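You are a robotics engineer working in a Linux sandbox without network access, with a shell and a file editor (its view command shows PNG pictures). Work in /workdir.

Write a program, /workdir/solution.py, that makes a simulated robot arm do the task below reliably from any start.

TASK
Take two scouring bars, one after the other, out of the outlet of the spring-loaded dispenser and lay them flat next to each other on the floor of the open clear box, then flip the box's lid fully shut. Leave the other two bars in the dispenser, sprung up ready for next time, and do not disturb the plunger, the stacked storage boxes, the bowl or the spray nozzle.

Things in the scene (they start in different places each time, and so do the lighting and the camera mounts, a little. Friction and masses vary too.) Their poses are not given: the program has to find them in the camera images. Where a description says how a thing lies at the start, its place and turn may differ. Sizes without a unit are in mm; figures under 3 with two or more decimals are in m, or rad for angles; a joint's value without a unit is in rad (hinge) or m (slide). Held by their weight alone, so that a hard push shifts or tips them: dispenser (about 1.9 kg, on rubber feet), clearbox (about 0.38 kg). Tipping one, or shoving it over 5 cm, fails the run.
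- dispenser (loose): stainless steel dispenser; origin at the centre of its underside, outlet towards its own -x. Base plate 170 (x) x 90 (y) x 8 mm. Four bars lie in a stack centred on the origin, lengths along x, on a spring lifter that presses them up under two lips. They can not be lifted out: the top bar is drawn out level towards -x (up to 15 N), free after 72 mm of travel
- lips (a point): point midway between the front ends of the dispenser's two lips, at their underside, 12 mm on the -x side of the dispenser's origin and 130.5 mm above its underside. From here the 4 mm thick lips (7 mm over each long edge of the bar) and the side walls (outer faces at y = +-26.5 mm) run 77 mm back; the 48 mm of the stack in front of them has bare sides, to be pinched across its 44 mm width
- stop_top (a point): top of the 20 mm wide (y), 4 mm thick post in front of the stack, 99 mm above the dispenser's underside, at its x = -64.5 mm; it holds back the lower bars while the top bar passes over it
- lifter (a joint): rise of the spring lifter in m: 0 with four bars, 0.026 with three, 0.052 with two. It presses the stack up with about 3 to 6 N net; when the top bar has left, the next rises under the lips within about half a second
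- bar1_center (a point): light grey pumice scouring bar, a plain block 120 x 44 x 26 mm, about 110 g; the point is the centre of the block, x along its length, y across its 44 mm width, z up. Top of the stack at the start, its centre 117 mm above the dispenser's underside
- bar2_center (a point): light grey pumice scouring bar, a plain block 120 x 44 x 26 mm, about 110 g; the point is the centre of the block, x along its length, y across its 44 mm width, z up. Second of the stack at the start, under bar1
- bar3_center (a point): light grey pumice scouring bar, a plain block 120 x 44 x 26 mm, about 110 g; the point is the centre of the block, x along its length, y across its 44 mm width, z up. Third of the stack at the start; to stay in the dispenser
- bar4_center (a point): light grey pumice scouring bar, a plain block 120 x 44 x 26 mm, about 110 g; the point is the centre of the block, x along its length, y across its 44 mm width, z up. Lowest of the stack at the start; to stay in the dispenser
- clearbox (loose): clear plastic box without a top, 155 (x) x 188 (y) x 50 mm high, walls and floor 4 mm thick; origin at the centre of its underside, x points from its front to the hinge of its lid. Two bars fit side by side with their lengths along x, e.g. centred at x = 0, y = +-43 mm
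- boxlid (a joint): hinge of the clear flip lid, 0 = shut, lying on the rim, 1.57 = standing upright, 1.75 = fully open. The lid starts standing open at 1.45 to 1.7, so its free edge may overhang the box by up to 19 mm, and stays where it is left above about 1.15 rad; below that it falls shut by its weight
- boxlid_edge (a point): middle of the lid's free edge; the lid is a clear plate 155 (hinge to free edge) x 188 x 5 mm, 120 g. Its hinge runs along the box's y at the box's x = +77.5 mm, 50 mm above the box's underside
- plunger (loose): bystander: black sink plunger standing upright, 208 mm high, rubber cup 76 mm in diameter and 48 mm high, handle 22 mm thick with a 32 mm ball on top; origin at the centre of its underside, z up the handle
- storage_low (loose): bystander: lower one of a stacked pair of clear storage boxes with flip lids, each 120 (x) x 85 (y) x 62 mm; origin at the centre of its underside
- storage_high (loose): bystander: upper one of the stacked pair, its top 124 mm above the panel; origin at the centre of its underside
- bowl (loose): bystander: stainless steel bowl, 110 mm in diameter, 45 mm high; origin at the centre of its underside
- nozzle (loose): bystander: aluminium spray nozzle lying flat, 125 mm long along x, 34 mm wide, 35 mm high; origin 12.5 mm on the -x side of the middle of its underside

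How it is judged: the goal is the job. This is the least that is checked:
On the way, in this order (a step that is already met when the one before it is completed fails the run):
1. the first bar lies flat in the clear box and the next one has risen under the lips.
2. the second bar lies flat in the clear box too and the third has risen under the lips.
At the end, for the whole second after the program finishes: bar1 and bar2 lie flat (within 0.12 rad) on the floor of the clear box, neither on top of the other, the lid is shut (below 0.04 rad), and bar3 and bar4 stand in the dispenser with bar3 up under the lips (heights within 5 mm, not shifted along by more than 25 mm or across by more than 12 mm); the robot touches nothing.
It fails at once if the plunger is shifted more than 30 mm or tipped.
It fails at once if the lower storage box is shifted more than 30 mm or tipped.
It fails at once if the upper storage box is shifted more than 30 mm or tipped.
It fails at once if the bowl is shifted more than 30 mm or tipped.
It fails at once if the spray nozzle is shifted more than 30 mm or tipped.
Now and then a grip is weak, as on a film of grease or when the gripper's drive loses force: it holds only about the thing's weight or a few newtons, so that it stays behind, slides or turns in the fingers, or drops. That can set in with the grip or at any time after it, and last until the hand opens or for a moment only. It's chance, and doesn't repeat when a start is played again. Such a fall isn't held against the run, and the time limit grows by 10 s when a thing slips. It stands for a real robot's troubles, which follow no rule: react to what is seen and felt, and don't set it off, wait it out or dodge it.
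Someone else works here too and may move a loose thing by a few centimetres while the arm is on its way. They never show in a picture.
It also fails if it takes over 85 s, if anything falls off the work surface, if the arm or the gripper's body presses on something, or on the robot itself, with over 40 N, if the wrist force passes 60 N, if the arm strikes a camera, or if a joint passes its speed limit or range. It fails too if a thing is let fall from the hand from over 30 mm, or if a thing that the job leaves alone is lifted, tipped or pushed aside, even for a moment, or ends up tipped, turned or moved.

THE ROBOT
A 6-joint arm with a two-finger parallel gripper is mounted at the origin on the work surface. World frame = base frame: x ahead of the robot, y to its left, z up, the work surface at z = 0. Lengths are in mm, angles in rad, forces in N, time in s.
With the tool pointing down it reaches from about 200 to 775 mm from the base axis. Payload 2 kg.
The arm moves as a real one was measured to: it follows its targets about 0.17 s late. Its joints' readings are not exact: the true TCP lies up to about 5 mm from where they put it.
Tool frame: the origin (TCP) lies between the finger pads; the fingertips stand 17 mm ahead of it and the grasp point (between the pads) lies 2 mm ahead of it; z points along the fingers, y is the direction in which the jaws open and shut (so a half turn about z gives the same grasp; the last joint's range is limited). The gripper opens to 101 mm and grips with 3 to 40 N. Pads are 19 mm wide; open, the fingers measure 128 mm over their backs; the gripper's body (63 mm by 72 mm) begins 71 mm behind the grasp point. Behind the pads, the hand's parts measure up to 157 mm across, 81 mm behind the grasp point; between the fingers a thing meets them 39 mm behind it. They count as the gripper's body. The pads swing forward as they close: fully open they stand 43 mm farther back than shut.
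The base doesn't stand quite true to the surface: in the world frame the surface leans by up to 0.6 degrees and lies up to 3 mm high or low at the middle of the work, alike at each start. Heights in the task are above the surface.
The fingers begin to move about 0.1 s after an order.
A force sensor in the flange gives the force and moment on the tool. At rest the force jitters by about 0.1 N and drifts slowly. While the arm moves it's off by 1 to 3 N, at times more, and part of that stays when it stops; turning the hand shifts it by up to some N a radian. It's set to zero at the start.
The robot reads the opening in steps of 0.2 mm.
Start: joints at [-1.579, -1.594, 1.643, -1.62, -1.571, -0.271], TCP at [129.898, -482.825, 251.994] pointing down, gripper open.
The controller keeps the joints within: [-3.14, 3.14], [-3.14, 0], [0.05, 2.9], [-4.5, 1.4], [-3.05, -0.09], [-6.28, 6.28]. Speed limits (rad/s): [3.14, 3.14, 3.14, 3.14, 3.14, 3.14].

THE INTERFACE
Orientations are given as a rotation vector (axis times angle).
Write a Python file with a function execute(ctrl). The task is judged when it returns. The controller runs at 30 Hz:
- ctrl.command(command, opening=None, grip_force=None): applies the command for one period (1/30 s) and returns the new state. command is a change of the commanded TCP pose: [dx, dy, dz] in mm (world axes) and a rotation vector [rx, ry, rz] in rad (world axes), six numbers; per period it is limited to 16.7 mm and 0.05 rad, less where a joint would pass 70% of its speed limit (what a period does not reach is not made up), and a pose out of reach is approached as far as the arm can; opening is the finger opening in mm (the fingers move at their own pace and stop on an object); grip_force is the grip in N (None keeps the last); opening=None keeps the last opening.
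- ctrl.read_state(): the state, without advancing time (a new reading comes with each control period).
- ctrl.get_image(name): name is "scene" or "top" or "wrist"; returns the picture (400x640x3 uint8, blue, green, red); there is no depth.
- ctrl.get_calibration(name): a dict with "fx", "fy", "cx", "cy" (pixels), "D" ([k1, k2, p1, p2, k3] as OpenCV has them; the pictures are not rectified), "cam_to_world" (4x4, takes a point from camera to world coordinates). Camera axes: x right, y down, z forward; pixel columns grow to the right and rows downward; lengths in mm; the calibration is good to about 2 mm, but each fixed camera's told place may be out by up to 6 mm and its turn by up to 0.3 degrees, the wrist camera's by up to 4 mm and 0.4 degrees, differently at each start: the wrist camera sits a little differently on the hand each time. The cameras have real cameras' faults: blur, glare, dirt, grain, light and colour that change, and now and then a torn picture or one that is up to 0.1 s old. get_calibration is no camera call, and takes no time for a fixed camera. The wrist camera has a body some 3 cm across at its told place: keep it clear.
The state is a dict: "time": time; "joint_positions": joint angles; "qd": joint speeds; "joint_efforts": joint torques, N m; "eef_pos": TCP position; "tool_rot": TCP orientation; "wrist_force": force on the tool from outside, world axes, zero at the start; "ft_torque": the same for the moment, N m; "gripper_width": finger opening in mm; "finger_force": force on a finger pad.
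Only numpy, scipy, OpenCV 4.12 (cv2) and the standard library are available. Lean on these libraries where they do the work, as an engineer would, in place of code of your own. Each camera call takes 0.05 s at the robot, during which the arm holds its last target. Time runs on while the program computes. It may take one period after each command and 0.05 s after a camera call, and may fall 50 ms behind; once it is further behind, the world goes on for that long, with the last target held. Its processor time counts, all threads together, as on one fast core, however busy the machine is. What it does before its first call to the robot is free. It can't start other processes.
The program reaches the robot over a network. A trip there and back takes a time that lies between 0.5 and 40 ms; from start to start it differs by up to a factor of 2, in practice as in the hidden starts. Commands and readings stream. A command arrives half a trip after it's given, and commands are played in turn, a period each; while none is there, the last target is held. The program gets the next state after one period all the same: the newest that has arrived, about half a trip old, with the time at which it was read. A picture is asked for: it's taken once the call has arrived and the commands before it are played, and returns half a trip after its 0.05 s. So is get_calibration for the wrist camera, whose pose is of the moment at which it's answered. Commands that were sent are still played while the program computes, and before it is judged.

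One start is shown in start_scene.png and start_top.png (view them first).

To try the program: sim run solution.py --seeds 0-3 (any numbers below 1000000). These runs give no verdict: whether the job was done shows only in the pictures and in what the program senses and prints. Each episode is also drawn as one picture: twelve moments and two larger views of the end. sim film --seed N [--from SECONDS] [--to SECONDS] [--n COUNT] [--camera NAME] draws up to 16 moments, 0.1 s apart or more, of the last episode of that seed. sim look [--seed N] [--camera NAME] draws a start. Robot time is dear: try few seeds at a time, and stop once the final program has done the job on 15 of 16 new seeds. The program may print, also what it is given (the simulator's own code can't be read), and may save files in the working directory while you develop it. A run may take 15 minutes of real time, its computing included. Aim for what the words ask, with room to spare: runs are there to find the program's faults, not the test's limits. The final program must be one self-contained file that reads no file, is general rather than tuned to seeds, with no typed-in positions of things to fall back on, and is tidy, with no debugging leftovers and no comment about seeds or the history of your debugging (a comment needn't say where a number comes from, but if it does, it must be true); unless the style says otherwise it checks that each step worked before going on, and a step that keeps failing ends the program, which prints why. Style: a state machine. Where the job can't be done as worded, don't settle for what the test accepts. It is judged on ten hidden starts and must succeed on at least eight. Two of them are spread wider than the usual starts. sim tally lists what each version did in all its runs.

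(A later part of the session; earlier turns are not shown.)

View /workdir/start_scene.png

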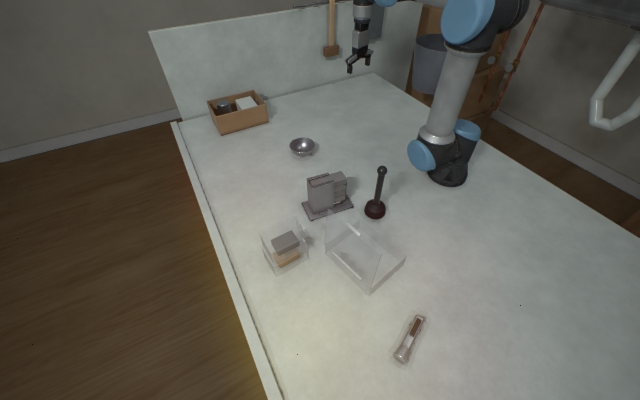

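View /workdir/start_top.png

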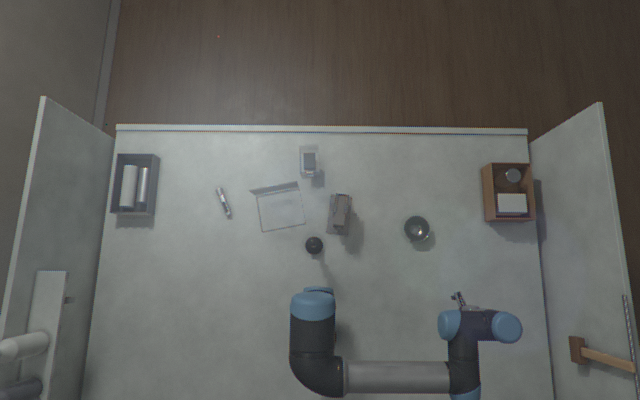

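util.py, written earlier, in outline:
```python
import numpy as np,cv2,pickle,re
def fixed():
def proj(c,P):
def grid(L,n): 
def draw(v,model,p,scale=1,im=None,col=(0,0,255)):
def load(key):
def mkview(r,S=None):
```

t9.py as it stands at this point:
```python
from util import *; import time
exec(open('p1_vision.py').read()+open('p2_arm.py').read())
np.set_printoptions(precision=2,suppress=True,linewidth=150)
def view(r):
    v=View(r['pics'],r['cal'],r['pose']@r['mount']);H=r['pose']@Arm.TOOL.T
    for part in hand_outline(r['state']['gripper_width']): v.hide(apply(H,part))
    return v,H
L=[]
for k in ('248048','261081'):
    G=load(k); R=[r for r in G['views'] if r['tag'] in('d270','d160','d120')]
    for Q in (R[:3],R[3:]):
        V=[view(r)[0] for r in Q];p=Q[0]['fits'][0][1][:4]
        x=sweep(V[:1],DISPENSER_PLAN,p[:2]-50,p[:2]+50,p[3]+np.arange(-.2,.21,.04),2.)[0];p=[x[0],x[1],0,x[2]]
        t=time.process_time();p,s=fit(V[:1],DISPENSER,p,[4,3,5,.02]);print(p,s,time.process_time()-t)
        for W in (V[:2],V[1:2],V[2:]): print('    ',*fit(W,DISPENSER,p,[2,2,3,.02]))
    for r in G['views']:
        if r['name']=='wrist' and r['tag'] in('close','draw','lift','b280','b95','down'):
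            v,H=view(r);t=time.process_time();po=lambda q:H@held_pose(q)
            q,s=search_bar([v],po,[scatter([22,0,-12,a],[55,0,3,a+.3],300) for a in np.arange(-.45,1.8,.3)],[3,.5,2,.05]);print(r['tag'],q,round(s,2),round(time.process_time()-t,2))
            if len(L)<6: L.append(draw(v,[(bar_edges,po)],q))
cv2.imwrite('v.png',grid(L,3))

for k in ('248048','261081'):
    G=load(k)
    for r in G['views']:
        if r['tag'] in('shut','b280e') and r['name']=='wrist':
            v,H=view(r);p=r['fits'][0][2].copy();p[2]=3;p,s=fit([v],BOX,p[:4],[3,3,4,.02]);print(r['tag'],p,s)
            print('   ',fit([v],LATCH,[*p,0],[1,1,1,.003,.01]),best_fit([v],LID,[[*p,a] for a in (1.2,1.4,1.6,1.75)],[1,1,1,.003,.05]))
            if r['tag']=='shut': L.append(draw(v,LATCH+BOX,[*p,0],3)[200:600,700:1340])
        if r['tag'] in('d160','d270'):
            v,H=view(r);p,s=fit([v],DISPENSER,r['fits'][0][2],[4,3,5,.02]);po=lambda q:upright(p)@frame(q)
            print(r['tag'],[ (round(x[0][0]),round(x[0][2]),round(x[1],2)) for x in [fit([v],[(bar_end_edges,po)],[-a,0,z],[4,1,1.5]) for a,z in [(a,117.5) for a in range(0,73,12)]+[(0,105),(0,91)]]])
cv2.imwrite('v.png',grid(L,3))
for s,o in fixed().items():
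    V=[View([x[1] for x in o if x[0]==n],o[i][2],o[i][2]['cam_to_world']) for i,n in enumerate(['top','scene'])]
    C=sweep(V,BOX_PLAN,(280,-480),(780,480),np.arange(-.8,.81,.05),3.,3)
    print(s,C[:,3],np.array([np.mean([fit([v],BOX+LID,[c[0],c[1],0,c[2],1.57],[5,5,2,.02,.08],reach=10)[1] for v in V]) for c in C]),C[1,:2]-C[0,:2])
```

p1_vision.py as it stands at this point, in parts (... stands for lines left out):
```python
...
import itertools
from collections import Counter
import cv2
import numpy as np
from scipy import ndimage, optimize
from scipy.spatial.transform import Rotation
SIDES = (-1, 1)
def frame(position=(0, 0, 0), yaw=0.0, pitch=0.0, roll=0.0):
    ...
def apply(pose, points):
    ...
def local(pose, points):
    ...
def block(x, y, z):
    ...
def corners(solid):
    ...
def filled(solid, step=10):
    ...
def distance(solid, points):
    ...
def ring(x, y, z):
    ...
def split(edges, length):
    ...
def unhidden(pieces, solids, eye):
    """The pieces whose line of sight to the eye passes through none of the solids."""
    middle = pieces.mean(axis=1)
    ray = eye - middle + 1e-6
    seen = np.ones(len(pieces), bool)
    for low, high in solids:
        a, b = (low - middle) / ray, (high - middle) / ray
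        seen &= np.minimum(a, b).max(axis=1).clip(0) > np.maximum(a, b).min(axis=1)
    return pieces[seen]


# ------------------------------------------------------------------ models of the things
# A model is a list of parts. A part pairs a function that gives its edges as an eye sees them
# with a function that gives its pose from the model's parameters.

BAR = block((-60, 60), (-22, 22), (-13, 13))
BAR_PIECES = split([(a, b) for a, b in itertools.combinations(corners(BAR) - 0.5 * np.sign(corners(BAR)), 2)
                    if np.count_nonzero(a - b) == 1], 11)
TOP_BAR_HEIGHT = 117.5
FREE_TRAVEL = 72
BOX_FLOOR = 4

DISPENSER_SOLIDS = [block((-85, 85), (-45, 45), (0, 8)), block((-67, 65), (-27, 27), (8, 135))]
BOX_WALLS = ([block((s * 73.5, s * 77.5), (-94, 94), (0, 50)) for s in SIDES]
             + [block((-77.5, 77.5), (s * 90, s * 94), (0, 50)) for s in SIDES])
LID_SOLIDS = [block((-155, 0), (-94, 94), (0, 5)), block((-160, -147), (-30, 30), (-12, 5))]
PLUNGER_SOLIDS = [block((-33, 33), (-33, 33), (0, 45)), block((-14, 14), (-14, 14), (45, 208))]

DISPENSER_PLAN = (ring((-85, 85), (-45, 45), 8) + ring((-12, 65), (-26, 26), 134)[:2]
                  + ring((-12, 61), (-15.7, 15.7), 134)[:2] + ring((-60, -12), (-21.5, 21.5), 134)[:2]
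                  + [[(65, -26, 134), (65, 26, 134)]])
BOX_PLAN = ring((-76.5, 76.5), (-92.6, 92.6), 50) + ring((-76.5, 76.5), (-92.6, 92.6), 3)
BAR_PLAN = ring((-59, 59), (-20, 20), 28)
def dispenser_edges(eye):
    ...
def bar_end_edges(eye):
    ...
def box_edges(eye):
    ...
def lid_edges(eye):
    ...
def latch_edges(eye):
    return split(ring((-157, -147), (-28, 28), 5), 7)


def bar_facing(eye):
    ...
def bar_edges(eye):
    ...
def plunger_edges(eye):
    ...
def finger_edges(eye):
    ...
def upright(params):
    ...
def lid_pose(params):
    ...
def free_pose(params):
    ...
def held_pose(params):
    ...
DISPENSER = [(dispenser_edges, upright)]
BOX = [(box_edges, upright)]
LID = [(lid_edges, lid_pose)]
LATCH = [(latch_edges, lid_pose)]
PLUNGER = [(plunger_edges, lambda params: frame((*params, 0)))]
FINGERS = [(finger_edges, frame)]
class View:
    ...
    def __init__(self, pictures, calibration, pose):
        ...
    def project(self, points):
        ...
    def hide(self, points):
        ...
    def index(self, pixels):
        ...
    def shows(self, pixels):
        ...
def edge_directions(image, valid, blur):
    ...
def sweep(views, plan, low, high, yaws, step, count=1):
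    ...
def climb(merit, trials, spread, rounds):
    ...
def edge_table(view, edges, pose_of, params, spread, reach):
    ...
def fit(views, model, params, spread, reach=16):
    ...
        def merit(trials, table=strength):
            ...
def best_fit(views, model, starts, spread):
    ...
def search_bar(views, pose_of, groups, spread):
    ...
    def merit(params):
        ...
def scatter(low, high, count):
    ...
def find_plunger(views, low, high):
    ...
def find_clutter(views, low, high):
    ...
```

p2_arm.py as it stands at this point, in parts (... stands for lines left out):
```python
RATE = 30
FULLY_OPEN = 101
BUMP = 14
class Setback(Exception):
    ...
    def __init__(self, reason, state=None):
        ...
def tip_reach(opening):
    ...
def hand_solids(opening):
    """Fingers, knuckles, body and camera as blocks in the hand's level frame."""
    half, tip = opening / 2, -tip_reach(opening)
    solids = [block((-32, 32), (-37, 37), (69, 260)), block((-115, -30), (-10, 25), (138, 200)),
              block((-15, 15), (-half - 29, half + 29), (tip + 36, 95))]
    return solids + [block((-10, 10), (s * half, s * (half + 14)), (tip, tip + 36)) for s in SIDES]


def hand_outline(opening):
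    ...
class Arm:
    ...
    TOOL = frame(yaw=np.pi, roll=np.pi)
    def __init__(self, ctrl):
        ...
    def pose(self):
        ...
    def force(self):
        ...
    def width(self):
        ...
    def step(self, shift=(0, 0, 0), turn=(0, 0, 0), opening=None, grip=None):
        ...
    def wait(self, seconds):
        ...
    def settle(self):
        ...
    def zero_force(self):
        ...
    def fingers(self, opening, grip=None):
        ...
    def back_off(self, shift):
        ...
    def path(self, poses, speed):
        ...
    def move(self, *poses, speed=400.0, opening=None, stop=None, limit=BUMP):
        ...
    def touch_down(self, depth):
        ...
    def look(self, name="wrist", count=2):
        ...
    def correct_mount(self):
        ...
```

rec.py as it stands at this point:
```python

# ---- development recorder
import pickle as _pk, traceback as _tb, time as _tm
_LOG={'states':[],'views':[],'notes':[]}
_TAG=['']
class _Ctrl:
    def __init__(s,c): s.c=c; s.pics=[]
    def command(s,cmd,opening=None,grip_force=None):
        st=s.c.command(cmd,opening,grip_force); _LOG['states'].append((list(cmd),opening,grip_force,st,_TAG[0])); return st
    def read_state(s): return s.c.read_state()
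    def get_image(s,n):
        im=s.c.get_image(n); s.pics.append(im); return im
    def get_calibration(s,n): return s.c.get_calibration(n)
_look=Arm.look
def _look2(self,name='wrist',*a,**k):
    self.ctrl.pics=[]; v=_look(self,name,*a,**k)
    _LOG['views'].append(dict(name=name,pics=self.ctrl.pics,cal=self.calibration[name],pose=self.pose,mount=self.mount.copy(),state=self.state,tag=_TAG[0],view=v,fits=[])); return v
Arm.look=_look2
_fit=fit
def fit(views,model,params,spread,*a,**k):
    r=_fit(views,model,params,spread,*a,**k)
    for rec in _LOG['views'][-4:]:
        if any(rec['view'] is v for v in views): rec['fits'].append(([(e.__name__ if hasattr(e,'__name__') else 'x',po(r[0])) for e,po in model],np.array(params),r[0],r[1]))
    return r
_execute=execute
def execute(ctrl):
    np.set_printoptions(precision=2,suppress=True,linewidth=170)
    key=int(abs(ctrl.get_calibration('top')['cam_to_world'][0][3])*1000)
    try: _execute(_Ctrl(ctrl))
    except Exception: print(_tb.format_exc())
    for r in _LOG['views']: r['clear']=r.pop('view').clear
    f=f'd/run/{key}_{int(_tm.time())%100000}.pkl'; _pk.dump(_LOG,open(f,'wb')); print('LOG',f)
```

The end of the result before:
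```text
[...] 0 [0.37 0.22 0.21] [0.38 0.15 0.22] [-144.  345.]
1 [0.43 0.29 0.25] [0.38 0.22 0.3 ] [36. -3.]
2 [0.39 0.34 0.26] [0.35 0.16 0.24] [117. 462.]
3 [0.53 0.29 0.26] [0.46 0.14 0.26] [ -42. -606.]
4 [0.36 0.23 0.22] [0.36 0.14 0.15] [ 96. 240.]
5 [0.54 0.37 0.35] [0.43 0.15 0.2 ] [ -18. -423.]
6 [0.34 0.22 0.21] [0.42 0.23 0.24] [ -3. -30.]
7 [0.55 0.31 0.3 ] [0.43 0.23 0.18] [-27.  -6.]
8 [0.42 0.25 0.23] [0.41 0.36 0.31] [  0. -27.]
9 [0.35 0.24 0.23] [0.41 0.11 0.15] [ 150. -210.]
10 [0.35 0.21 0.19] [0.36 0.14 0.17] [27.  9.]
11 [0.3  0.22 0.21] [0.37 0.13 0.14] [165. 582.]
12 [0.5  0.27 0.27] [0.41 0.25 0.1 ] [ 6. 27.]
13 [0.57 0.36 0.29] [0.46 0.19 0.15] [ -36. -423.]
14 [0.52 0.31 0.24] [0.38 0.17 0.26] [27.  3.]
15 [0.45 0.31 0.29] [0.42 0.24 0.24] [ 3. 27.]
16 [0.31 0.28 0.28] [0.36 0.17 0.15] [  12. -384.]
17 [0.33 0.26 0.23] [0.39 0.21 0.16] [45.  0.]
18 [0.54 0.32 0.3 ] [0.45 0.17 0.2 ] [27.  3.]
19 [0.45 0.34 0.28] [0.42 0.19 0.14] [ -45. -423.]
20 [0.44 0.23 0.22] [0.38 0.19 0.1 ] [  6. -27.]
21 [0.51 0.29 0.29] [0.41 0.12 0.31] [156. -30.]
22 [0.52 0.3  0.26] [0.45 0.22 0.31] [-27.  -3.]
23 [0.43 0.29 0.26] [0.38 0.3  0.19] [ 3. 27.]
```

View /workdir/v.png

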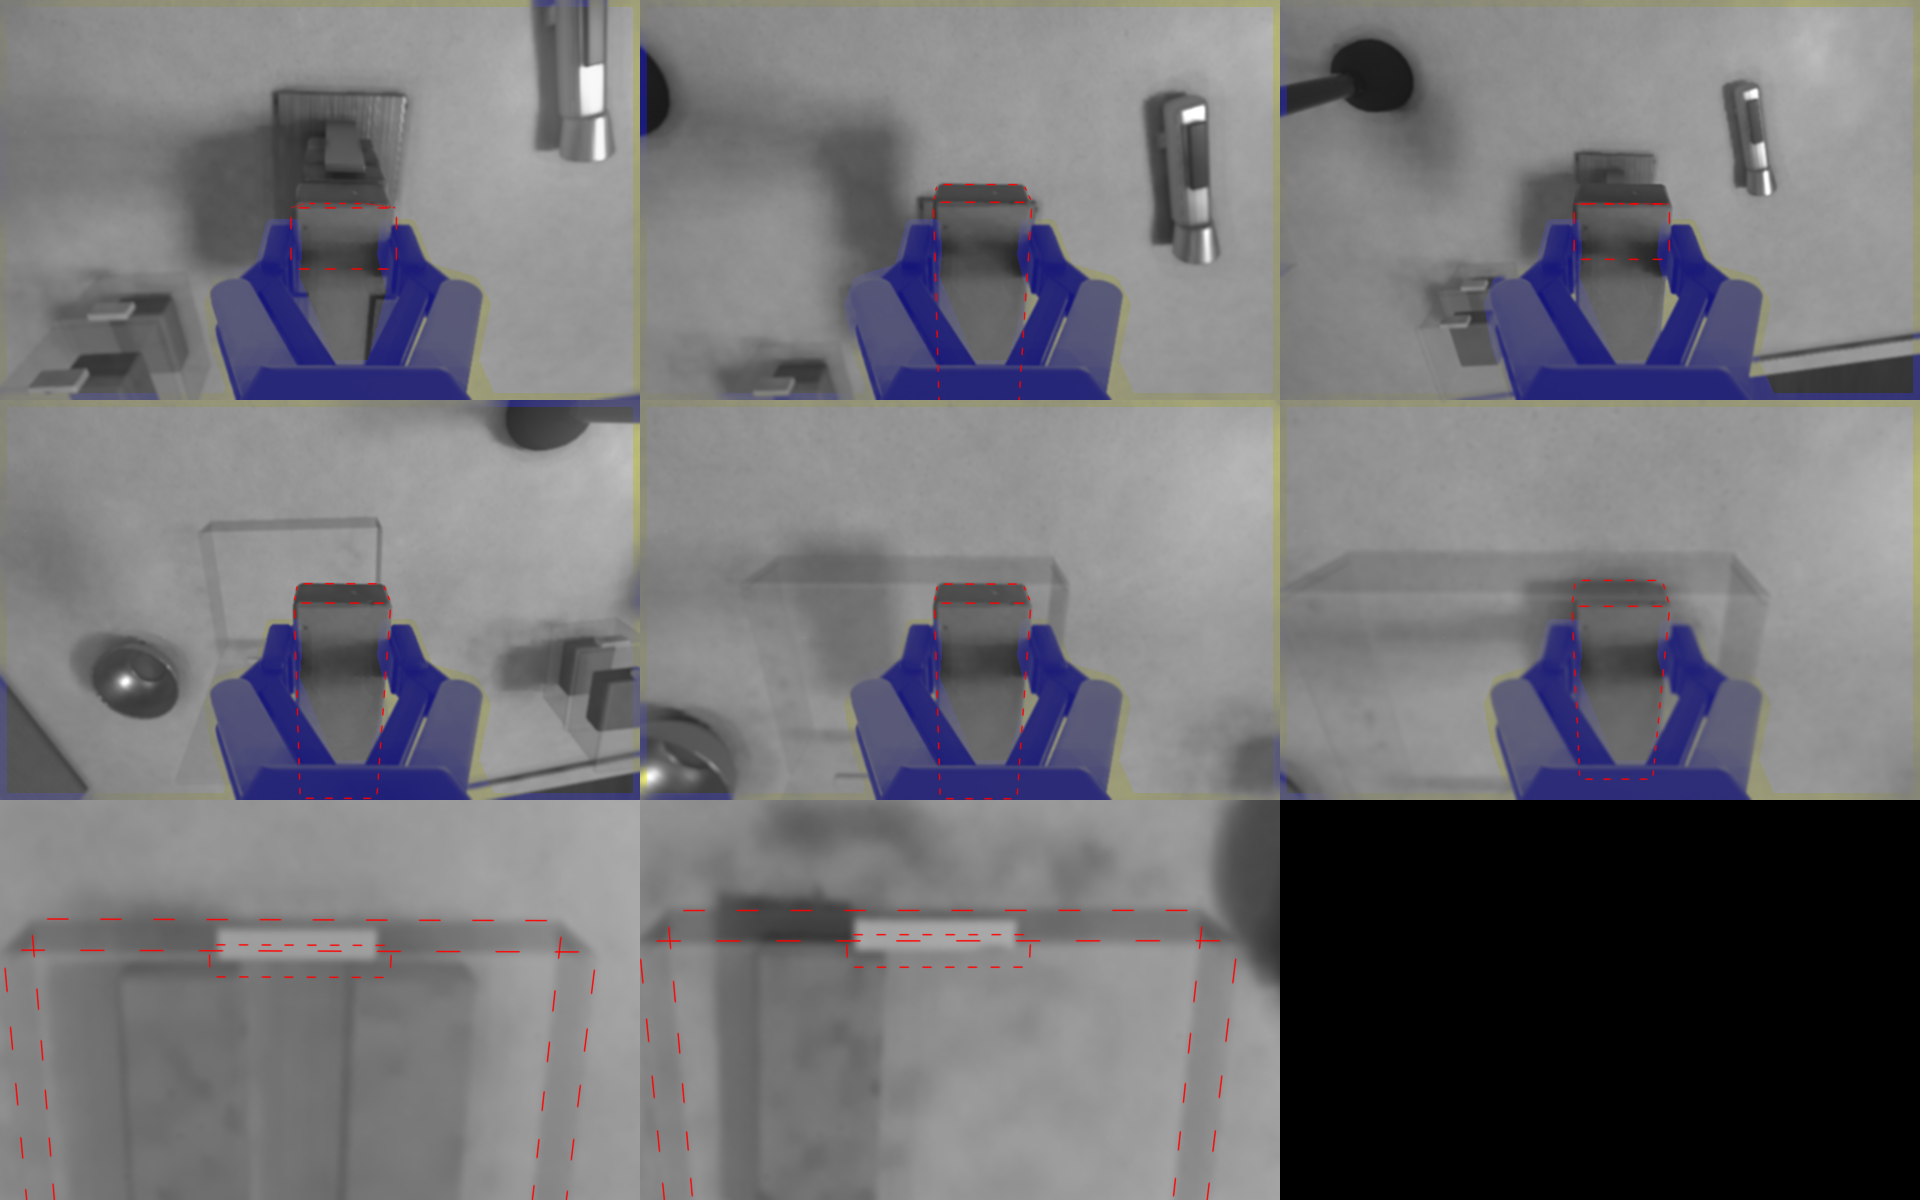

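```bash
cd /workdir; python3 - <<'E'
s=open('p1_vision.py').read()
s=s.replace("split(ring((-157, -147), (-28, 28), 5), 7)","split(ring((-162, -152), (-25, 25), 5), 6)")
s=s.replace("block((-160, -147), (-30, 30), (-12, 5))","block((-163, -152), (-25, 25), (-12, 5))")
open('p1_vision.py','w').write(s)
s=open('p2_arm.py').read()
s=s.replace("(-half - 29, half + 29), (tip + 36, 95))]","(-half - 28, half + 28), (tip + 42, 95))]").replace("(tip, tip + 36)) for s in SIDES]","(tip, tip + 42)) for s in SIDES]")
open('p2_arm.py','w').write(s)
E
cat > p3_job.py <<'E'


# ------------------------------------------------------------------ the job

WORK_AREA = ((250, -500), (790, 500))
FACING_THE_ROBOT = np.arange(-0.8, 0.81, 0.05)
TRAVEL_HEIGHT = 270
CARRY_HEIGHT = 315
GRIP_FORCE = 40
GRIP_OPENING = 30
RELEASE_OPENING = 54
GRIP_ABOVE_CENTRE = 4
GRIP_FROM_CENTRE = 31
PAD_HALF_WIDTH = 9.5
MAX_SETBACKS = 4


def lying(pose):
    """A bar's (heading, pitch, roll), described so that it points downhill and rolls the least."""
    length, width = pose[:3, 0] * (-1 if pose[2, 0] > 0 else 1), pose[:3, 1]
    pitch, roll = np.arcsin(-length[2]), np.arcsin(abs(width[2]))
    if roll > 0.8 or pitch < 0.5:
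        return np.arctan2(length[1], length[0]), pitch, roll
    ahead = np.cross(width, (0, 0, 1))
    ahead *= np.sign(ahead @ length) or 1
    return np.arctan2(ahead[1], ahead[0]), pitch, roll


def wrapped(angle):
    return (angle + np.pi) % (2 * np.pi) - np.pi


def raised(pose, height):
    pose = pose.copy()
    pose[2, 3] = max(pose[2, 3], height)
    return pose


def foot(held):
    """The lowest edge of a held bar, in the hand's level frame."""
    return apply(held_pose(held), (60 if held[3] > -0.02 else -60, 0, -13))


class Job:
    """A state machine: each state is a method that does one step, checks it and returns the next state.

    survey > view_dispenser > grip_top_bar > draw_bar > carry_bar > set_in_box > check_box,
    twice over, and then view_dispenser > shut_lid > check_lid.
    A bar that has turned in the fingers goes by lay_on_table, a dropped one by find_loose_bar,
    on to pick_up_bar (or topple_bar) and back to carry_bar.
    """

    def __init__(self, ctrl):
        self.arm = Arm(ctrl)
        self.dispenser = None   # x, y, z, yaw
        self.box = None         # x, y, z, yaw
        self.plunger = None     # x, y
        self.clutter = None     # points on whatever else stands about
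        self.drawn = 0.0        # how far the top bar sticks out of the dispenser
        self.held = None        # the bar in the fingers, see held_pose
        self.loose = None       # pose of a bar that is neither in the dispenser nor stowed
        self.stowed = []        # poses of the finished bars in the box's frame

    def run(self):
        state, setbacks = self.survey, Counter()
        while state:
            try:
                state = state()
            except Setback as setback:
                name = state.__name__
                setbacks[name] += 1
                print(f"{self.arm.state['time']:.1f} s, {name}: {setback}")
                if setbacks[name] >= MAX_SETBACKS:
                    print(f"Stopped: {name} keeps failing.")
                    return
                state = setback.state or self.regroup
        print("Done: two bars lie in the box, the lid is shut and the next bar is up.")

    # -------------------------------------------------------------- states

    def survey(self):
        views = [self.arm.look("top", 3), self.arm.look("scene", 3)]
        self.arm.correct_mount()
        self.dispenser = self.locate_roughly("dispenser", views, DISPENSER_PLAN, DISPENSER)
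        self.box = self.locate_roughly("box", views, BOX_PLAN, BOX + LID)
        self.plunger, score = find_plunger(views, *WORK_AREA)
        if score < 0.15:
            raise Setback("the plunger is not to be seen", self.survey)
        points = find_clutter(views, *WORK_AREA)
        known = [distance(block((-100, 100), (-60, 60), (0, 200)), local(upright(self.dispenser), points)) < 10,
                 distance(block((-80, 100), (-94, 94), (0, 200)), local(upright(self.box), points)) < 20,
                 np.linalg.norm(points[:, :2] - self.plunger, axis=1) < 65]
        self.clutter = points[~np.any(known, axis=0)]
        return self.view_dispenser

    def regroup(self):
        """After a bump or a bad view: rise clear of everything and take up the job again."""
        self.arm.move(raised(self.arm.target, CARRY_HEIGHT), speed=150, limit=2 * BUMP)
        self.arm.zero_force()
        if self.held is not None:
            return self.carry_bar
        return self.view_dispenser if self.loose is None else self.find_loose_bar

    def view_dispenser(self):
        """Locate the dispenser from one side, where it shows that a bar is up under the lips."""
        side = np.sign(local(upright(self.dispenser), self.arm.target[:3, 3])[1]) or 1
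        self.travel(upright(self.dispenser) @ frame((-40, 100 * side, TRAVEL_HEIGHT)), opening=FULLY_OPEN)
        view = self.arm.look()
        self.dispenser = self.locate("dispenser", view, DISPENSER_PLAN, DISPENSER, self.dispenser)
        if not self.drawn:
            up, sunk = (self.fit_top_bar(view, 0, TOP_BAR_HEIGHT - drop)[1] for drop in (0, 26))
            if up < sunk - 0.08:
                raise Setback("no bar has risen under the lips")
        return self.grip_top_bar if len(self.stowed) < 2 else self.shut_lid

    def grip_top_bar(self):
        arm = self.arm
        for _ in range(3):
            over = upright(self.dispenser) @ frame((-GRIP_FROM_CENTRE, 0, 165))
            arm.move(*self.by_way_of_above(over, 225), speed=250)
            view = arm.look()
            self.dispenser = self.locate("dispenser", view, DISPENSER_PLAN, DISPENSER, self.dispenser)
            if np.linalg.norm(self.dispenser[:2] - apply(over, (GRIP_FROM_CENTRE, 0, 0))[:2]) < 10:
                break
        shift, score = self.fit_top_bar(view, self.drawn, TOP_BAR_HEIGHT)
        if self.drawn and score > 0.15:
            self.drawn = -shift[0]
        ahead = max(GRIP_FROM_CENTRE - self.drawn, 10)
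        grasp = upright(self.dispenser) @ frame((-self.drawn - ahead, 0, TOP_BAR_HEIGHT + GRIP_ABOVE_CENTRE))
        arm.move(grasp @ frame((0, 0, 27)), opening=64, speed=100)
        arm.zero_force()
        arm.move(grasp, speed=70, limit=7)
        arm.zero_force()
        arm.fingers(GRIP_OPENING, 8)
        self.centre_between_fingers()
        self.squeeze(np.array([ahead, 0, -GRIP_ABOVE_CENTRE, 0.0]))
        return self.draw_bar

    def draw_bar(self):
        """Draw the bar out level, so far that it must be free if the fingers still have it at all."""
        arm = self.arm
        start = arm.target.copy()
        overlap = 60 - self.held[0] + PAD_HALF_WIDTH
        ends = [start @ frame((self.drawn - FREE_TRAVEL - extra, 0, 0)) for extra in (overlap + 2, 25, 14)]
        end = self.clearest(ends, lambda pose: self.clearance([pose], 44, self.held, ("plunger",)))
        length, ticks = -local(start, end[:3, 3])[0], 0
        while (left := length + local(start, arm.target[:3, 3])[0]) > 0.1:
            ticks += 1
            force = arm.force @ start[:3, :3]
            if not self.holding() or np.linalg.norm(force) > 17:
                return self.bar_stayed_behind(start, overlap)
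            give = 0.015 * (force - np.clip(force, (0, -1.5, -2), (0, 1.5, 8)))
            arm.step(start[:3, :3] @ (-min(0.4 * ticks, 2.4, left), give[1], give[2]))
        arm.settle()
        if not self.holding():
            return self.bar_stayed_behind(start, overlap)
        self.drawn = 0.0
        self.carry(arm.target @ frame((-4, 0, 45)), raised(arm.target @ frame((-4, 0, 0)), CARRY_HEIGHT), speed=300)
        return self.carry_bar

    def carry_bar(self):
        """Take the bar round the plunger to a point over the front of the box."""
        self.travel_with_bar(self.plan_set_down()[0])
        view = self.arm.look()
        self.watch_held_bar(view)
        self.box = self.locate("box", view, BOX_PLAN, BOX, self.box)
        return self.set_in_box if abs(self.held[3]) < 0.35 else self.lay_on_table

    def set_in_box(self):
        """Go down in front of the lid, look again, and slide in under its overhang."""
        self.carry(*self.plan_set_down()[:2], speed=250)
        view = self.arm.look()
        self.watch_held_bar(view)
        self.box = self.locate("box", view, BOX_PLAN, BOX, self.box)
        if abs(self.held[3]) >= 0.35:
            return self.lay_on_table
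        *_, inside, low = self.plan_set_down()
        self.carry(inside, speed=200)
        self.carry(low, speed=70, limit=7)
        self.lay_flat(self.box[2] + BOX_FLOOR)
        return self.check_box

    def check_box(self):
        """See from above that the bar lies flat where it was put."""
        y = local(upright(self.box), self.arm.target[:3, 3])[1]
        out = upright(self.box) @ frame((-50, y, 110))
        self.arm.move(raised(self.arm.target, out[2, 3] - 40), out, raised(out, 235), speed=300)
        self.arm.move(upright(self.box) @ frame((-60, y / 2, TRAVEL_HEIGHT)), opening=FULLY_OPEN)
        view = self.arm.look()
        self.box = self.locate("box", view, BOX_PLAN, BOX, self.box)
        heading = lying(self.loose)[0]
        centre = (*self.loose[:2, 3], self.box[2] + BOX_FLOOR + 13)
        reach = np.array([12, 12, 0, 0.15, 0, 0])
        guess = np.array([*centre, heading, 0, 0])
        params, score = search_bar([view], free_pose, [guess[None], scatter(guess - reach, guess + reach, 600)],
                                   (3, 3, 1, 0.03, 0.01, 0.01))
        if score < 0.22 or not self.stow(free_pose(params)):
            raise Setback("the bar does not lie where it was put", self.find_loose_bar)
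        return self.view_dispenser

    def shut_lid(self):
        """Push the lid from behind with the shut fingers, until it falls shut by its weight."""
        arm = self.arm
        self.travel(upright(self.box) @ frame((-40, 0, TRAVEL_HEIGHT)))
        self.box = self.locate("box", arm.look(), BOX_PLAN, BOX, self.box)
        y = np.clip(local(upright(self.box), (0, 0, 0))[1], -45, 45)
        arc = [frame(apply(lid_pose([*self.box, angle]), (-132, y, behind)) + (0, 0, tip_reach(0)), self.box[3])
               for angle, behind in [(1.72, 27)] + [(angle, 15) for angle in np.linspace(1.6, 0.85, 6)]]
        arm.move(raised(arc[0], TRAVEL_HEIGHT), opening=0)
        arm.zero_force()
        arm.move(arc[0], speed=90, limit=7)
        arm.move(*arc[1:], speed=120, limit=7)
        return self.check_lid

    def check_lid(self):
        """The lid is shut if its latch shows at the front rim and no lid shows above the hinge."""
        self.arm.move(raised(self.arm.target, 230), upright(self.box) @ frame((-60, 0, TRAVEL_HEIGHT)), speed=250)
        self.arm.fingers(FULLY_OPEN)
        view = self.arm.look()
        self.box = self.locate("box", view, BOX_PLAN, BOX, self.box)
        spread = (1, 1, 1, 0.003, 0.01)
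        params, shut = fit([view], LATCH, [*self.box, 0], spread)
        standing = best_fit([view], LID, [[*self.box, a] for a in (1.2, 1.4, 1.6, 1.75)], (*spread[:4], 0.05))[1]
        if shut < max(standing, 0.15) or params[4] > 0.04:
            raise Setback("the lid is not shut", self.shut_lid)
        return None

    def lay_on_table(self):
        """Lay a bar that has turned in the fingers on a bare spot, to take a fresh grip of it."""
        here = self.arm.target[:3, 3]
        spots = [frame((x, y, 0), np.arctan2(y, x) + turn) for x in range(300, 640, 35) for y in range(-420, 421, 40)
                 for turn in (0, 1.2, -1.2) if 330 < np.hypot(x, y) < 660 and abs(np.arctan2(y, x) + turn) < 1.7]
        spots.sort(key=lambda spot: np.linalg.norm(spot[:2, 3] - here[:2]) - 100 * (spot[:3, 0] @ self.arm.target[:3, 0]))
        obstacles = np.vstack([points[::3] for points in self.obstacles().values()])
        space = block((-150, 100), (-60, 60), (0, 300))
        spot = self.clearest(spots, lambda pose: distance(space, local(pose, obstacles)).min() - 10)
        self.travel_with_bar(spot @ frame((50 - foot(self.held)[0], 0, CARRY_HEIGHT)))
        self.carry(spot @ frame((50 - foot(self.held)[0], 0, 150)), speed=250)
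        self.watch_held_bar(self.arm.look())
        surface = self.surface(spot[:3, 3])
        self.arm.zero_force()
        low = spot @ frame((50, 0, surface + 14) - foot(self.held))
        self.arm.move(low, speed=45, stop=lambda: self.arm.force[2] > 3 or not self.holding(), limit=2 * BUMP)
        self.lay_flat(surface)
        self.arm.move(raised(self.arm.target, 60), speed=150)
        return self.pick_up_bar

    def find_loose_bar(self):
        """Look from two sides for a bar near the place where it was last."""
        centre = self.loose[:2, 3].copy()
        centre *= np.clip(np.linalg.norm(centre), 360, 680) / np.linalg.norm(centre)
        views = []
        for side in SIDES:
            self.travel(frame((*centre, CARRY_HEIGHT)) @ frame((-60, 70 * side, 0)), opening=FULLY_OPEN)
            views.append(self.arm.look())
        found = []
        for x, y, yaw, _ in sweep(views, BAR_PLAN, centre - (170, 230), centre + (170, 230),
                                  np.arange(-1.57, 1.57, 0.09), 3.0, count=7):
            if not self.is_known(np.array([x, y, 20])):
                params, score = self.fit_loose_bar(views, x, y, yaw)
                if not self.is_known(params[:3]):
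                    found.append((score, params))
                    if score > 0.33:
                        break
        score, params = max(found, key=lambda item: item[0], default=(0, None))
        if score < 0.2:
            if self.drawn:
                self.loose = None
                return self.view_dispenser
            self.loose[:2, 3] += np.random.default_rng(round(self.arm.state["time"])).normal(0, 60, 2)
            raise Setback("the dropped bar is not to be seen", self.find_loose_bar)
        self.drawn, self.loose = 0.0, free_pose(params)
        return self.view_dispenser if self.stow(self.loose) else self.pick_up_bar

    def pick_up_bar(self):
        arm = self.arm
        if lying(self.loose)[2] > 0.8:
            return self.topple_bar
        self.view_loose_bar()
        if self.stow(self.loose):
            return self.view_dispenser
        grasp, held, opening = self.plan_pick_up()
        arm.move(*self.by_way_of_above(grasp @ frame((0, 0, 45)), 130), opening=opening, speed=200)
        arm.zero_force()
        arm.move(grasp, speed=60, limit=7)
        arm.fingers(GRIP_OPENING, 15)
        self.squeeze(held)
        self.loose = None
        self.carry(raised(arm.target, CARRY_HEIGHT), speed=300)
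        return self.carry_bar

    def topple_bar(self):
        """Push over a bar that lies on its narrow side, with the back of a finger along its top edge."""
        self.view_loose_bar()
        heading, _, roll = lying(self.loose)
        if roll < 0.8:
            return self.pick_up_bar
        pushes = [[frame(self.loose[:3, 3], turn) @ frame((along, side * y, z + tip_reach(0)))
                   for y, z in ((-38, 80), (-38, 11), (-26, 11), (-10, 16), (8, 16))]
                  for turn in self.headings(heading) for side in SIDES for along in (0, -25, 25)]
        landed = np.array([0, 0, -20, 0.0])
        push = self.clearest(pushes, lambda poses: min(self.clearance(poses, 0), 10 + self.clearance(
            [poses[-1] @ frame((0, 0.7 * local(poses[1], poses[-1][:3, 3])[1], -10))], 0, landed)))
        self.travel(raised(push[0], TRAVEL_HEIGHT), opening=0)
        self.arm.move(push[0], speed=300)
        self.arm.zero_force()
        self.arm.move(*push[1:], speed=70, limit=8)
        return self.find_loose_bar

    # -------------------------------------------------------------- seeing

    def locate_roughly(self, name, views, plan, model):
        def score(place):
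            start = (*place[:2], 0, place[2], 1.57)
            return place[3] + np.mean([fit([v], model, start, (5, 5, 2, 0.02, 0.08), reach=10)[1] for v in views])

        scored = [(score(place), place) for place in sweep(views, plan, *WORK_AREA, FACING_THE_ROBOT, 3.0, count=3)]
        best, (x, y, yaw, _) = max(scored, key=lambda item: item[0])
        if best < 0.35:
            raise Setback(f"the {name} is not to be seen", self.survey)
        return np.array([x, y, 0, yaw])

    def locate(self, name, view, plan, model, last):
        """A thing's (x, y, z, yaw) in a wrist view; it may have been moved since it was last seen."""
        places = sweep([view], np.add(plan, (0, 0, last[2])), last[:2] - 60, last[:2] + 60,
                       last[3] + np.arange(-0.24, 0.25, 0.04), 2.0, count=2)
        starts = [last] + [(x, y, last[2], yaw) for x, y, yaw, _ in places]
        params, score = best_fit([view], model, starts, (3, 3, 3, 0.02))
        if score < 0.15:
            raise Setback(f"the {name} is not to be seen")
        return params

    def fit_top_bar(self, view, drawn, height):
        model = [(bar_end_edges, lambda place: upright(self.dispenser) @ frame(place))]
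        return fit([view], model, (-drawn, 0, height), (4, 1, 1))

    def watch_held_bar(self, view):
        """Update how the bar lies in the fingers, and take it out of the view."""
        hand = self.arm.pose

        def pose_of(params):
            return hand @ held_pose(params)

        params, score = fit([view], [(bar_end_edges, pose_of)], self.held, (1.5, 0.5, 1, 0.02))
        end = [(-60, 0, -13), (-60, 0, 13)]
        offset = view.project(apply(pose_of(params), end)) - view.project(apply(pose_of(self.held), end))
        if score < 0.25 or np.abs(offset).max() > 9:
            self.held = self.search_held_bar(view, pose_of)
        view.hide(apply(pose_of(self.held), corners(BAR)))

    def search_held_bar(self, view, pose_of):
        """The wrist camera sees a turned bar nearly end on, so the scene camera helps to tell its pitch."""
        scene = self.arm.look("scene")
        found = []
        for pitch in np.arange(-0.6, 1.8, 0.3):
            trials = scatter((self.held[0] - 12, 0, -12, pitch), (58, 0, 3, pitch + 0.3), 300)
            params, score = search_bar([view], pose_of, [trials], (3, 0.5, 2, 0.05))
            side = fit([scene], [(bar_edges, lambda shift: frame(shift) @ pose_of(params))], (0, 0, 0), (4, 4, 4), 8)
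            found.append((score + side[1], params))
        return max(found, key=lambda item: item[0])[1]

    def fit_loose_bar(self, views, x, y, yaw):
        """Try a bar flat, on its narrow side, leaning and upright near a place."""
        z = self.surface((x, y))
        ranges = [((-8, -8, 13, -0.1, 0, 0), (8, 8, 17, 0.1, 0, 0)),
                  ((-15, -15, 22, -0.1, 0, 1.57), (15, 15, 26, 0.1, 0, 1.57)),
                  ((-30, -30, 15, -0.25, -0.6, -0.3), (30, 30, 55, 0.25, 0.6, 0.3)),
                  ((-50, -50, 60, -1.57, 1.57, 0), (50, 50, 62, 1.57, 1.57, 0))]
        groups = [scatter(low, high, count) + (x, y, z, yaw, 0, 0)
                  for (low, high), count in zip(ranges, (200, 400, 2000, 1000))]
        return search_bar(views, free_pose, groups, (4, 4, 3, 0.04, 0.04, 0.05))

    def view_loose_bar(self):
        """Take a second look at the loose bar, from straight above the coming grip."""
        grasp = self.plan_pick_up()[0]
        self.travel(raised(grasp, TRAVEL_HEIGHT), opening=FULLY_OPEN)
        view = self.arm.look()
        guess = np.array([*self.loose[:3, 3], *Rotation.from_matrix(self.loose[:3, :3]).as_euler("ZYX")])
        reach = np.array([45, 45, 0, 0.3, 0, 0])
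        groups = [guess[None], scatter(guess - reach, guess + reach, 2500)]
        params, score = search_bar([view], free_pose, groups, (3, 3, 1, 0.03, 0.02, 0.02))
        if score < 0.2:
            raise Setback("the loose bar is not where it was", self.find_loose_bar)
        self.loose = free_pose(params)

    def is_known(self, point):
        """Whether something other than the loose bar is known to be at a point."""
        in_box = local(upright(self.box), point)
        return (any(np.linalg.norm(in_box - bar[:3, 3]) < 18 for bar in self.stowed)
                or distance(DISPENSER_SOLIDS[1], local(upright(self.dispenser), point)) < 0
                or np.count_nonzero(np.linalg.norm(self.clutter - point, axis=1) < 26) > 20)

    def stow(self, pose):
        """Count a bar as done if it lies flat and lengthwise on the box's floor, with room for the next."""
        bar = np.linalg.inv(upright(self.box)) @ pose
        heading, pitch, roll = lying(bar)
        x, y, z = bar[:3, 3]
        done = (max(pitch, roll) < 0.1 and z < BOX_FLOOR + 21 and abs(x) < 20 and abs(y) < 72
                and abs(np.sin(heading)) < 0.25 and (abs(y) > 20 or bool(self.stowed)))
        if done:
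            self.stowed.append(bar)
            self.loose = None
        return done

    def surface(self, place):
        """Height of the surface at a place, from the heights of the box and the dispenser."""
        things = np.array([self.box, self.dispenser])
        return np.average(things[:, 2], weights=1 / (np.linalg.norm(things[:, :2] - place[:2], axis=1) + 1))

    # -------------------------------------------------------------- planning

    def obstacles(self):
        """Points on everything that the hand must keep clear of, by name."""
        def on(pose, solids):
            return apply(pose, np.vstack([filled(solid, 12) for solid in solids]))

        box = upright(self.box)
        return {"plunger": on(frame((*self.plunger, 0)), PLUNGER_SOLIDS),
                "dispenser": on(upright(self.dispenser), DISPENSER_SOLIDS),
                "box": np.vstack([on(box, BOX_WALLS), on(lid_pose([*self.box, 1.45]), LID_SOLIDS),
                                  *(on(box @ bar, [BAR]) for bar in self.stowed)]),
                "clutter": self.clutter}

    def clearance(self, poses, opening, held=None, names=("plunger", "dispenser", "box", "clutter")):
        """The least gap between the hand, with its bar, and the obstacles, allowing for how well each is known."""
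        doubt = {"plunger": 12, "dispenser": 0, "box": 0, "clutter": -10}
        gaps = [np.inf]
        for name, points in self.obstacles().items():
            for pose in poses if name in names else ():
                near = local(pose, points[np.linalg.norm(points[:, :2] - pose[:2, 3], axis=1) < 180])
                if len(near):
                    gaps += [distance(solid, near).min() - doubt[name] for solid in hand_solids(opening)]
                    if held is not None:
                        gaps.append(distance(BAR, local(held_pose(held), near)).min() - doubt[name])
        return min(gaps)

    @staticmethod
    def clearest(options, gap_of, enough=7.0):
        """The first option that leaves enough room, or else the one that leaves the most."""
        gaps = []
        for option in options:
            gaps.append(gap_of(option))
            if gaps[-1] >= enough:
                return option
        if max(gaps) < -12:
            raise Setback("there is no room for the hand")
        return options[int(np.argmax(gaps))]

    def headings(self, heading):
        """The two ways of facing along a line, the handier first, as far as the last joint allows."""
        both = sorted((wrapped(heading), wrapped(heading + np.pi)), key=abs)
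        return [turn for turn in both if abs(turn) < 2.3]

    def plan_set_down(self):
        """Hand poses high and low in front of the lid, above the bar's place and just over the floor."""
        box = upright(self.box)
        side = -np.sign(self.stowed[0][1, 3]) if self.stowed else np.sign(local(box, (*self.plunger, 0))[1]) or 1
        bar = apply(held_pose(self.held), corners(BAR))
        far, bottom = bar[:, 0].max(), bar[:, 2].min()
        plans = []
        for y, turn, entry in itertools.product((37, 43, 30, 24), (0, 0.1, -0.1), (5, 35)):
            place = box @ frame((0, side * y, 0), turn)
            plans.append([place @ frame((x - far, 0, z)) for x, z in
                          ((entry, CARRY_HEIGHT), (entry, 95 - bottom), (59, 62 - bottom), (59, 13 - bottom))])
        return self.clearest(plans, lambda plan: self.clearance(plan[1:], RELEASE_OPENING, self.held,
                                                                ("plunger", "dispenser", "box")))

    def plan_pick_up(self):
        """A grip across the loose bar: the hand's pose, how the bar will be held, and the opening."""
        heading, pitch, _ = lying(self.loose)
        plans = []
        for opening, turn, ahead in itertools.product(
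                (64, 54), self.headings(heading), (0, 15, -15, 30, -30) if pitch < 0.5 else (42, 30)):
            downhill = 1 if np.cos(turn - heading) > 0 else -1
            held = np.array([ahead * (downhill if pitch >= 0.5 else 1), 0, -GRIP_ABOVE_CENTRE, pitch * downhill])
            plans.append((frame(self.loose[:3, 3], turn) @ frame(-held_pose(held)[:3, 3]), held, opening))
        return self.clearest(plans, lambda plan: self.clearance(
            [plan[0] @ frame((0, 0, z)) for z in (0, 50, 110, 170)], plan[2]))

    # -------------------------------------------------------------- moving

    def by_way_of_above(self, pose, height):
        """Poses that end with a straight descent from a height, if the hand is still above it."""
        return [raised(pose, height), pose] if self.arm.target[2, 3] > height else [pose]

    def travel(self, pose, opening=None):
        """Move the empty hand to a high pose, over everything."""
        self.arm.move(raised(self.arm.target, TRAVEL_HEIGHT), pose, opening=opening, speed=450)

    def travel_with_bar(self, pose):
        """Carry the bar to a high pose, passing beside the plunger rather than over it."""
        start = raised(self.arm.target, CARRY_HEIGHT)
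        bar = held_pose(self.held)[:3, 3]

        def gap(route):
            track = np.vstack([np.linspace(apply(a, bar), apply(b, bar), 20) for a, b in zip(route, route[1:])])
            return np.linalg.norm(track[:, :2] - self.plunger, axis=1).min()

        routes = [[start, pose]]
        if (start[1, 3] - self.plunger[1]) * (pose[1, 3] - self.plunger[1]) < 0:
            for x in sorted(self.plunger[0] - bar[0] + np.array([-125, 125]), key=lambda x: abs(x - pose[0, 3])):
                if 260 < x < 580:
                    routes.append([start, frame((x, self.plunger[1], CARRY_HEIGHT)), pose])
        self.carry(*max(routes, key=lambda route: min(gap(route), 100)), speed=380)

    def holding(self):
        return self.arm.width > 38

    def carry(self, *poses, **how):
        """Move with the bar in the fingers, and notice if it drops."""
        arm, track = self.arm, []

        def dropped():
            track.append(arm.pose)
            return not self.holding()

        arm.move(*poses, stop=dropped, **how)
        if not self.holding():
            self.loose, self.held = track[-1] @ held_pose(self.held), None
            raise Setback("the bar dropped", self.regroup)

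    def centre_between_fingers(self):
        """Give way sideways until neither finger pushes the dispenser."""
        across = self.arm.target[:3, 1]
        for _ in range(RATE):
            push = self.arm.force @ across
            if abs(push) < 1.5:
                break
            self.arm.step(0.03 * push * across)

    def squeeze(self, held):
        """Grip firmly, and check by the opening that a bar is held across its width."""
        self.arm.step(grip=GRIP_FORCE)
        self.arm.wait(0.25)
        if not 39 < self.arm.width < 47:
            width = self.arm.width
            self.arm.fingers(max(64, width + 8))
            raise Setback(f"the fingers stopped at {width:.0f} mm, not on a bar")
        self.held = held

    def bar_stayed_behind(self, start, overlap):
        """The draw jammed or the fingers slid off the bar's end: note where that leaves the bar."""
        arm = self.arm
        travelled = -local(start, arm.pose[:3, 3])[0]
        jammed = self.holding()
        arm.back_off((0, 0, 0))
        self.drawn = max(self.drawn + travelled - (0 if jammed else overlap + 5), 0.0)
        if self.drawn > FREE_TRAVEL - 8:
            self.loose = arm.pose @ held_pose(self.held)
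            self.drawn = FREE_TRAVEL - 5.0
        self.held = None
        arm.fingers(64)
        raise Setback("the bar jammed" if jammed else "the bar slid out of the fingers")

    def lay_flat(self, surface):
        """Touch down, swing the hand round the bar's foot until the bar lies flat, and let go."""
        arm = self.arm
        if self.holding() and not arm.touch_down(arm.pose[2, 3] - surface - 7):
            raise Setback("the bar found nothing to stand on")
        pivot, pitch = foot(self.held), self.held[3]
        pivot[2] = surface - arm.pose[2, 3]
        rest = arm.target @ frame(pivot) @ frame(pitch=-pitch) @ frame(-foot(self.held)) @ held_pose(self.held)
        if self.holding() and pivot[2] < -30:
            arm.step(grip=6)
            lean = np.arctan2(-pivot[2], abs(pivot[0]))
            radius = np.linalg.norm(pivot)
            swing = np.linspace(lean, np.arcsin(min(19 / radius, 1)), 8)[1:]
            arc = [arm.target @ frame(pivot + radius * np.array([-np.sign(pivot[0]) * np.cos(a), 0, np.sin(a)]))
                   for a in swing]
            arm.move(*arc, speed=80, limit=25)
        self.loose, self.held = rest, None
        arm.fingers(RELEASE_OPENING, 20)
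        arm.zero_force()


def execute(ctrl):
    Job(ctrl).run()
E
python3 - <<'E'
s=open('/workdir/rec.py').read()
s=s.replace("_execute=execute","""def _wrap(n):
    f=getattr(Job,n)
    def g(self,*a,**k):
        _TAG[0]=n; t=self.arm.state['time']; _LOG['notes'].append((t,n))
        if _VERB: print(f'  [{t:.1f}] {n}', 'held',self.held, 'loose',None if self.loose is None else np.r_[self.loose[:3,3],lying(self.loose)])
        return f(self,*a,**k)
    g.__name__=n; setattr(Job,n,g)
_VERB=False
for _n in 'survey regroup view_dispenser grip_top_bar draw_bar carry_bar set_in_box check_box shut_lid check_lid lay_on_table find_loose_bar pick_up_bar topple_bar'.split(): _wrap(_n)
_shb=Job.search_held_bar
def _shb2(self,*a):
    r=_shb(self,*a); print(f'  [{self.arm.state["time"]:.1f}] held search',self.held,'->',r); return r
Job.search_held_bar=_shb2
_cl=Job.clearest
def _cl2(options,gap_of,*a):
    r=_cl(options,gap_of,*a); i=[k for k,o in enumerate(options) if o is r][0]
    if i: print('  option',i,'gap',round(float(gap_of(r)),1),_TAG[0])
    return r
Job.clearest=staticmethod(_cl2)
_execute=execute""")
s=s.replace("st=s.c.command(cmd,opening,grip_force)","opening,grip_force=_fault(s,opening,grip_force); st=s.c.command(cmd,opening,grip_force)").replace("class _Ctrl:","def _fault(s,o,g): return o,g\nclass _Ctrl:")
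open('/workdir/rec.py','w').write(s)
E
cat > mk.sh <<'E'
cat p1_vision.py p2_arm.py p3_job.py > solution.py; cat solution.py rec.py $@ > dev.py
E
cat > fits.py <<'E'
from util import *; import sys
np.set_printoptions(precision=2,suppress=True,linewidth=170)
for k in sys.argv[1:]:
  G=load(k); print(k,' '.join(f'{n}@{t:.1f}' for t,n in G['notes']))
  for r in G['views']:
    if r['name']!='wrist': continue
    D={}
    for parts,p0,p,sc in r['fits']: D.setdefault(parts[0][0][:-6],[]).append((sc,p))
    print(f"{r['state']['time']:.1f} {r['tag'][:10]:10s}",' | '.join(f"{n} {max(v,key=lambda x:x[0])[1]} "+','.join(f'{x[0]:.2f}' for x in v[:9]) for n,v in D.items()))
E
sh mk.sh; sim run dev.py --seeds 0-3
```

```text
seed 0: ran (23.83 s, 0.53 s of it while the program computed)
  peaks (forces smoothed over 0.04 s; joint_speed as a share of its limit): {'wrist_N': 8.6, 'joint_speed': 0.54}
  printed:
    Traceback (most recent call last):
      File "/workdir/dev.py", line 1201, in execute
        try: _execute(_Ctrl(ctrl))
             ~~~~~~~~^^^^^^^^^^^^^
      File "/workdir/dev.py", line 1152, in execute
        Job(ctrl).run()
        ~~~~~~~~~~~~~^^
      File "/workdir/dev.py", line 643, in run
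        state = state()
      File "/workdir/dev.py", line 1183, in g
        return f(self,*a,**k)
      File "/workdir/dev.py", line 770, in check_box
        params, score = search_bar([view], free_pose, [guess[None], scatter(guess - reach, guess + reach, 600)],
                        ~~~~~~~~~~^^^^^^^^^^^^^^^^^^^^^^^^^^^^^^^^^^^^^^^^^^^^^^^^^^^^^^^^^^^^^^^^^^^^^^^^^^^^^^
      File "/workdir/dev.py", line 371, in search_bar
        starts = [climb(merit, trials, spread, ((10, 1.0), (5, 0.5))) for trials in groups]
                  ~~~~~^^^^^^^^^^^^^^^^^^^^^^^^^^^^^^^^^^^^^^^^^^^^^^
      File "/workdir/dev.py", line 282, in climb
        trials = np.vstack([leaders, np.repeat(leaders, 20, axis=0) + scatter])
                                     ~~~~~~~~~~~~~~~~~~~~~~~~~~~~~~~^~~~~~~~~
    ValueError: operands could not be broadcast together with shapes (20,6) (200,6) 
    
    LOG d/run/254033_18911.pkl
seed 1: ran (30.27 s, 0.52 s of it while the program computed)
  peaks (forces smoothed over 0.04 s; joint_speed as a share of its limit): {'wrist_N': 12.56, 'joint_speed': 0.5}
  printed:
    8.5 s, draw_bar: the bar slid out of the fingers
    Traceback (most recent call last):
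      File "/workdir/dev.py", line 1201, in execute
        try: _execute(_Ctrl(ctrl))
             ~~~~~~~~^^^^^^^^^^^^^
      File "/workdir/dev.py", line 1152, in execute
        Job(ctrl).run()
        ~~~~~~~~~~~~~^^
      File "/workdir/dev.py", line 643, in run
        state = state()
      File "/workdir/dev.py", line 1183, in g
        return f(self,*a,**k)
      File "/workdir/dev.py", line 770, in check_box
        params, score = search_bar([view], free_pose, [guess[None], scatter(guess - reach, guess + reach, 600)],
                        ~~~~~~~~~~^^^^^^^^^^^^^^^^^^^^^^^^^^^^^^^^^^^^^^^^^^^^^^^^^^^^^^^^^^^^^^^^^^^^^^^^^^^^^^
      File "/workdir/dev.py", line 371, in search_bar
        starts = [climb(merit, trials, spread, ((10, 1.0), (5, 0.5))) for trials in groups]
                  ~~~~~^^^^^^^^^^^^^^^^^^^^^^^^^^^^^^^^^^^^^^^^^^^^^^
      File "/workdir/dev.py", line 282, in climb
        trials = np.vstack([leaders, np.repeat(leaders, 20, axis=0) + scatter])
                                     ~~~~~~~~~~~~~~~~~~~~~~~~~~~~~~~^~~~~~~~~
    ValueError: operands could not be broadcast together with shapes (20,6) (200,6) 
    
    LOG d/run/236600_19068.pkl
seed 2: ran (22.87 s, 0.53 s of it while the program computed)
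  peaks (forces smoothed over 0.04 s; joint_speed as a share of its limit): {'wrist_N': 5.37, 'joint_speed': 0.53}; upsets: ['clearbox was moved 19 mm at 14.5 s']
  printed:
    Traceback (most recent call last):
      File "/workdir/dev.py", line 1201, in execute
        try: _execute(_Ctrl(ctrl))
             ~~~~~~~~^^^^^^^^^^^^^
      File "/workdir/dev.py", line 1152, in execute
        Job(ctrl).run()
        ~~~~~~~~~~~~~^^
      File "/workdir/dev.py", line 643, in run
        state = state()
      File "/workdir/dev.py", line 1183, in g
        return f(self,*a,**k)
      File "/workdir/dev.py", line 770, in check_box
        params, score = search_bar([view], free_pose, [guess[None], scatter(guess - reach, guess + reach, 600)],
                        ~~~~~~~~~~^^^^^^^^^^^^^^^^^^^^^^^^^^^^^^^^^^^^^^^^^^^^^^^^^^^^^^^^^^^^^^^^^^^^^^^^^^^^^^
      File "/workdir/dev.py", line 371, in search_bar
        starts = [climb(merit, trials, spread, ((10, 1.0), (5, 0.5))) for trials in groups]
                  ~~~~~^^^^^^^^^^^^^^^^^^^^^^^^^^^^^^^^^^^^^^^^^^^^^^
      File "/workdir/dev.py", line 282, in climb
        trials = np.vstack([leaders, np.repeat(leaders, 20, axis=0) + scatter])
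                                     ~~~~~~~~~~~~~~~~~~~~~~~~~~~~~~~^~~~~~~~~
    ValueError: operands could not be broadcast together with shapes (20,6) (200,6) 
    
    LOG d/run/248048_18907.pkl
seed 3: ran (22.77 s, 0.43 s of it while the program computed)
  peaks (forces smoothed over 0.04 s; joint_speed as a share of its limit): {'wrist_N': 9.09, 'joint_speed': 0.49}; upsets: ['clearbox was moved 25 mm at 13.3 s']
  printed:
    Traceback (most recent call last):
      File "/workdir/dev.py", line 1201, in execute
        try: _execute(_Ctrl(ctrl))
             ~~~~~~~~^^^^^^^^^^^^^
      File "/workdir/dev.py", line 1152, in execute
        Job(ctrl).run()
        ~~~~~~~~~~~~~^^
      File "/workdir/dev.py", line 643, in run
        state = state()
      File "/workdir/dev.py", line 1183, in g
        return f(self,*a,**k)
      File "/workdir/dev.py", line 770, in check_box
        params, score = search_bar([view], free_pose, [guess[None], scatter(guess - reach, guess + reach, 600)],
                        ~~~~~~~~~~^^^^^^^^^^^^^^^^^^^^^^^^^^^^^^^^^^^^^^^^^^^^^^^^^^^^^^^^^^^^^^^^^^^^^^^^^^^^^^
      File "/workdir/dev.py", line 371, in search_bar
        starts = [climb(merit, trials, spread, ((10, 1.0), (5, 0.5))) for trials in groups]
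                  ~~~~~^^^^^^^^^^^^^^^^^^^^^^^^^^^^^^^^^^^^^^^^^^^^^^
      File "/workdir/dev.py", line 282, in climb
        trials = np.vstack([leaders, np.repeat(leaders, 20, axis=0) + scatter])
                                     ~~~~~~~~~~~~~~~~~~~~~~~~~~~~~~~^~~~~~~~~
    ValueError: operands could not be broadcast together with shapes (20,6) (200,6) 
    
    LOG d/run/261081_18902.pkl
seed 0 drawn, picture: /workdir/pics/film_34_0.png
seed 1 drawn, picture: /workdir/pics/film_34_1.png
seed 2 drawn, picture: /workdir/pics/film_34_2.png
seed 3 drawn, picture: /workdir/pics/film_34_3.png
4 run
```

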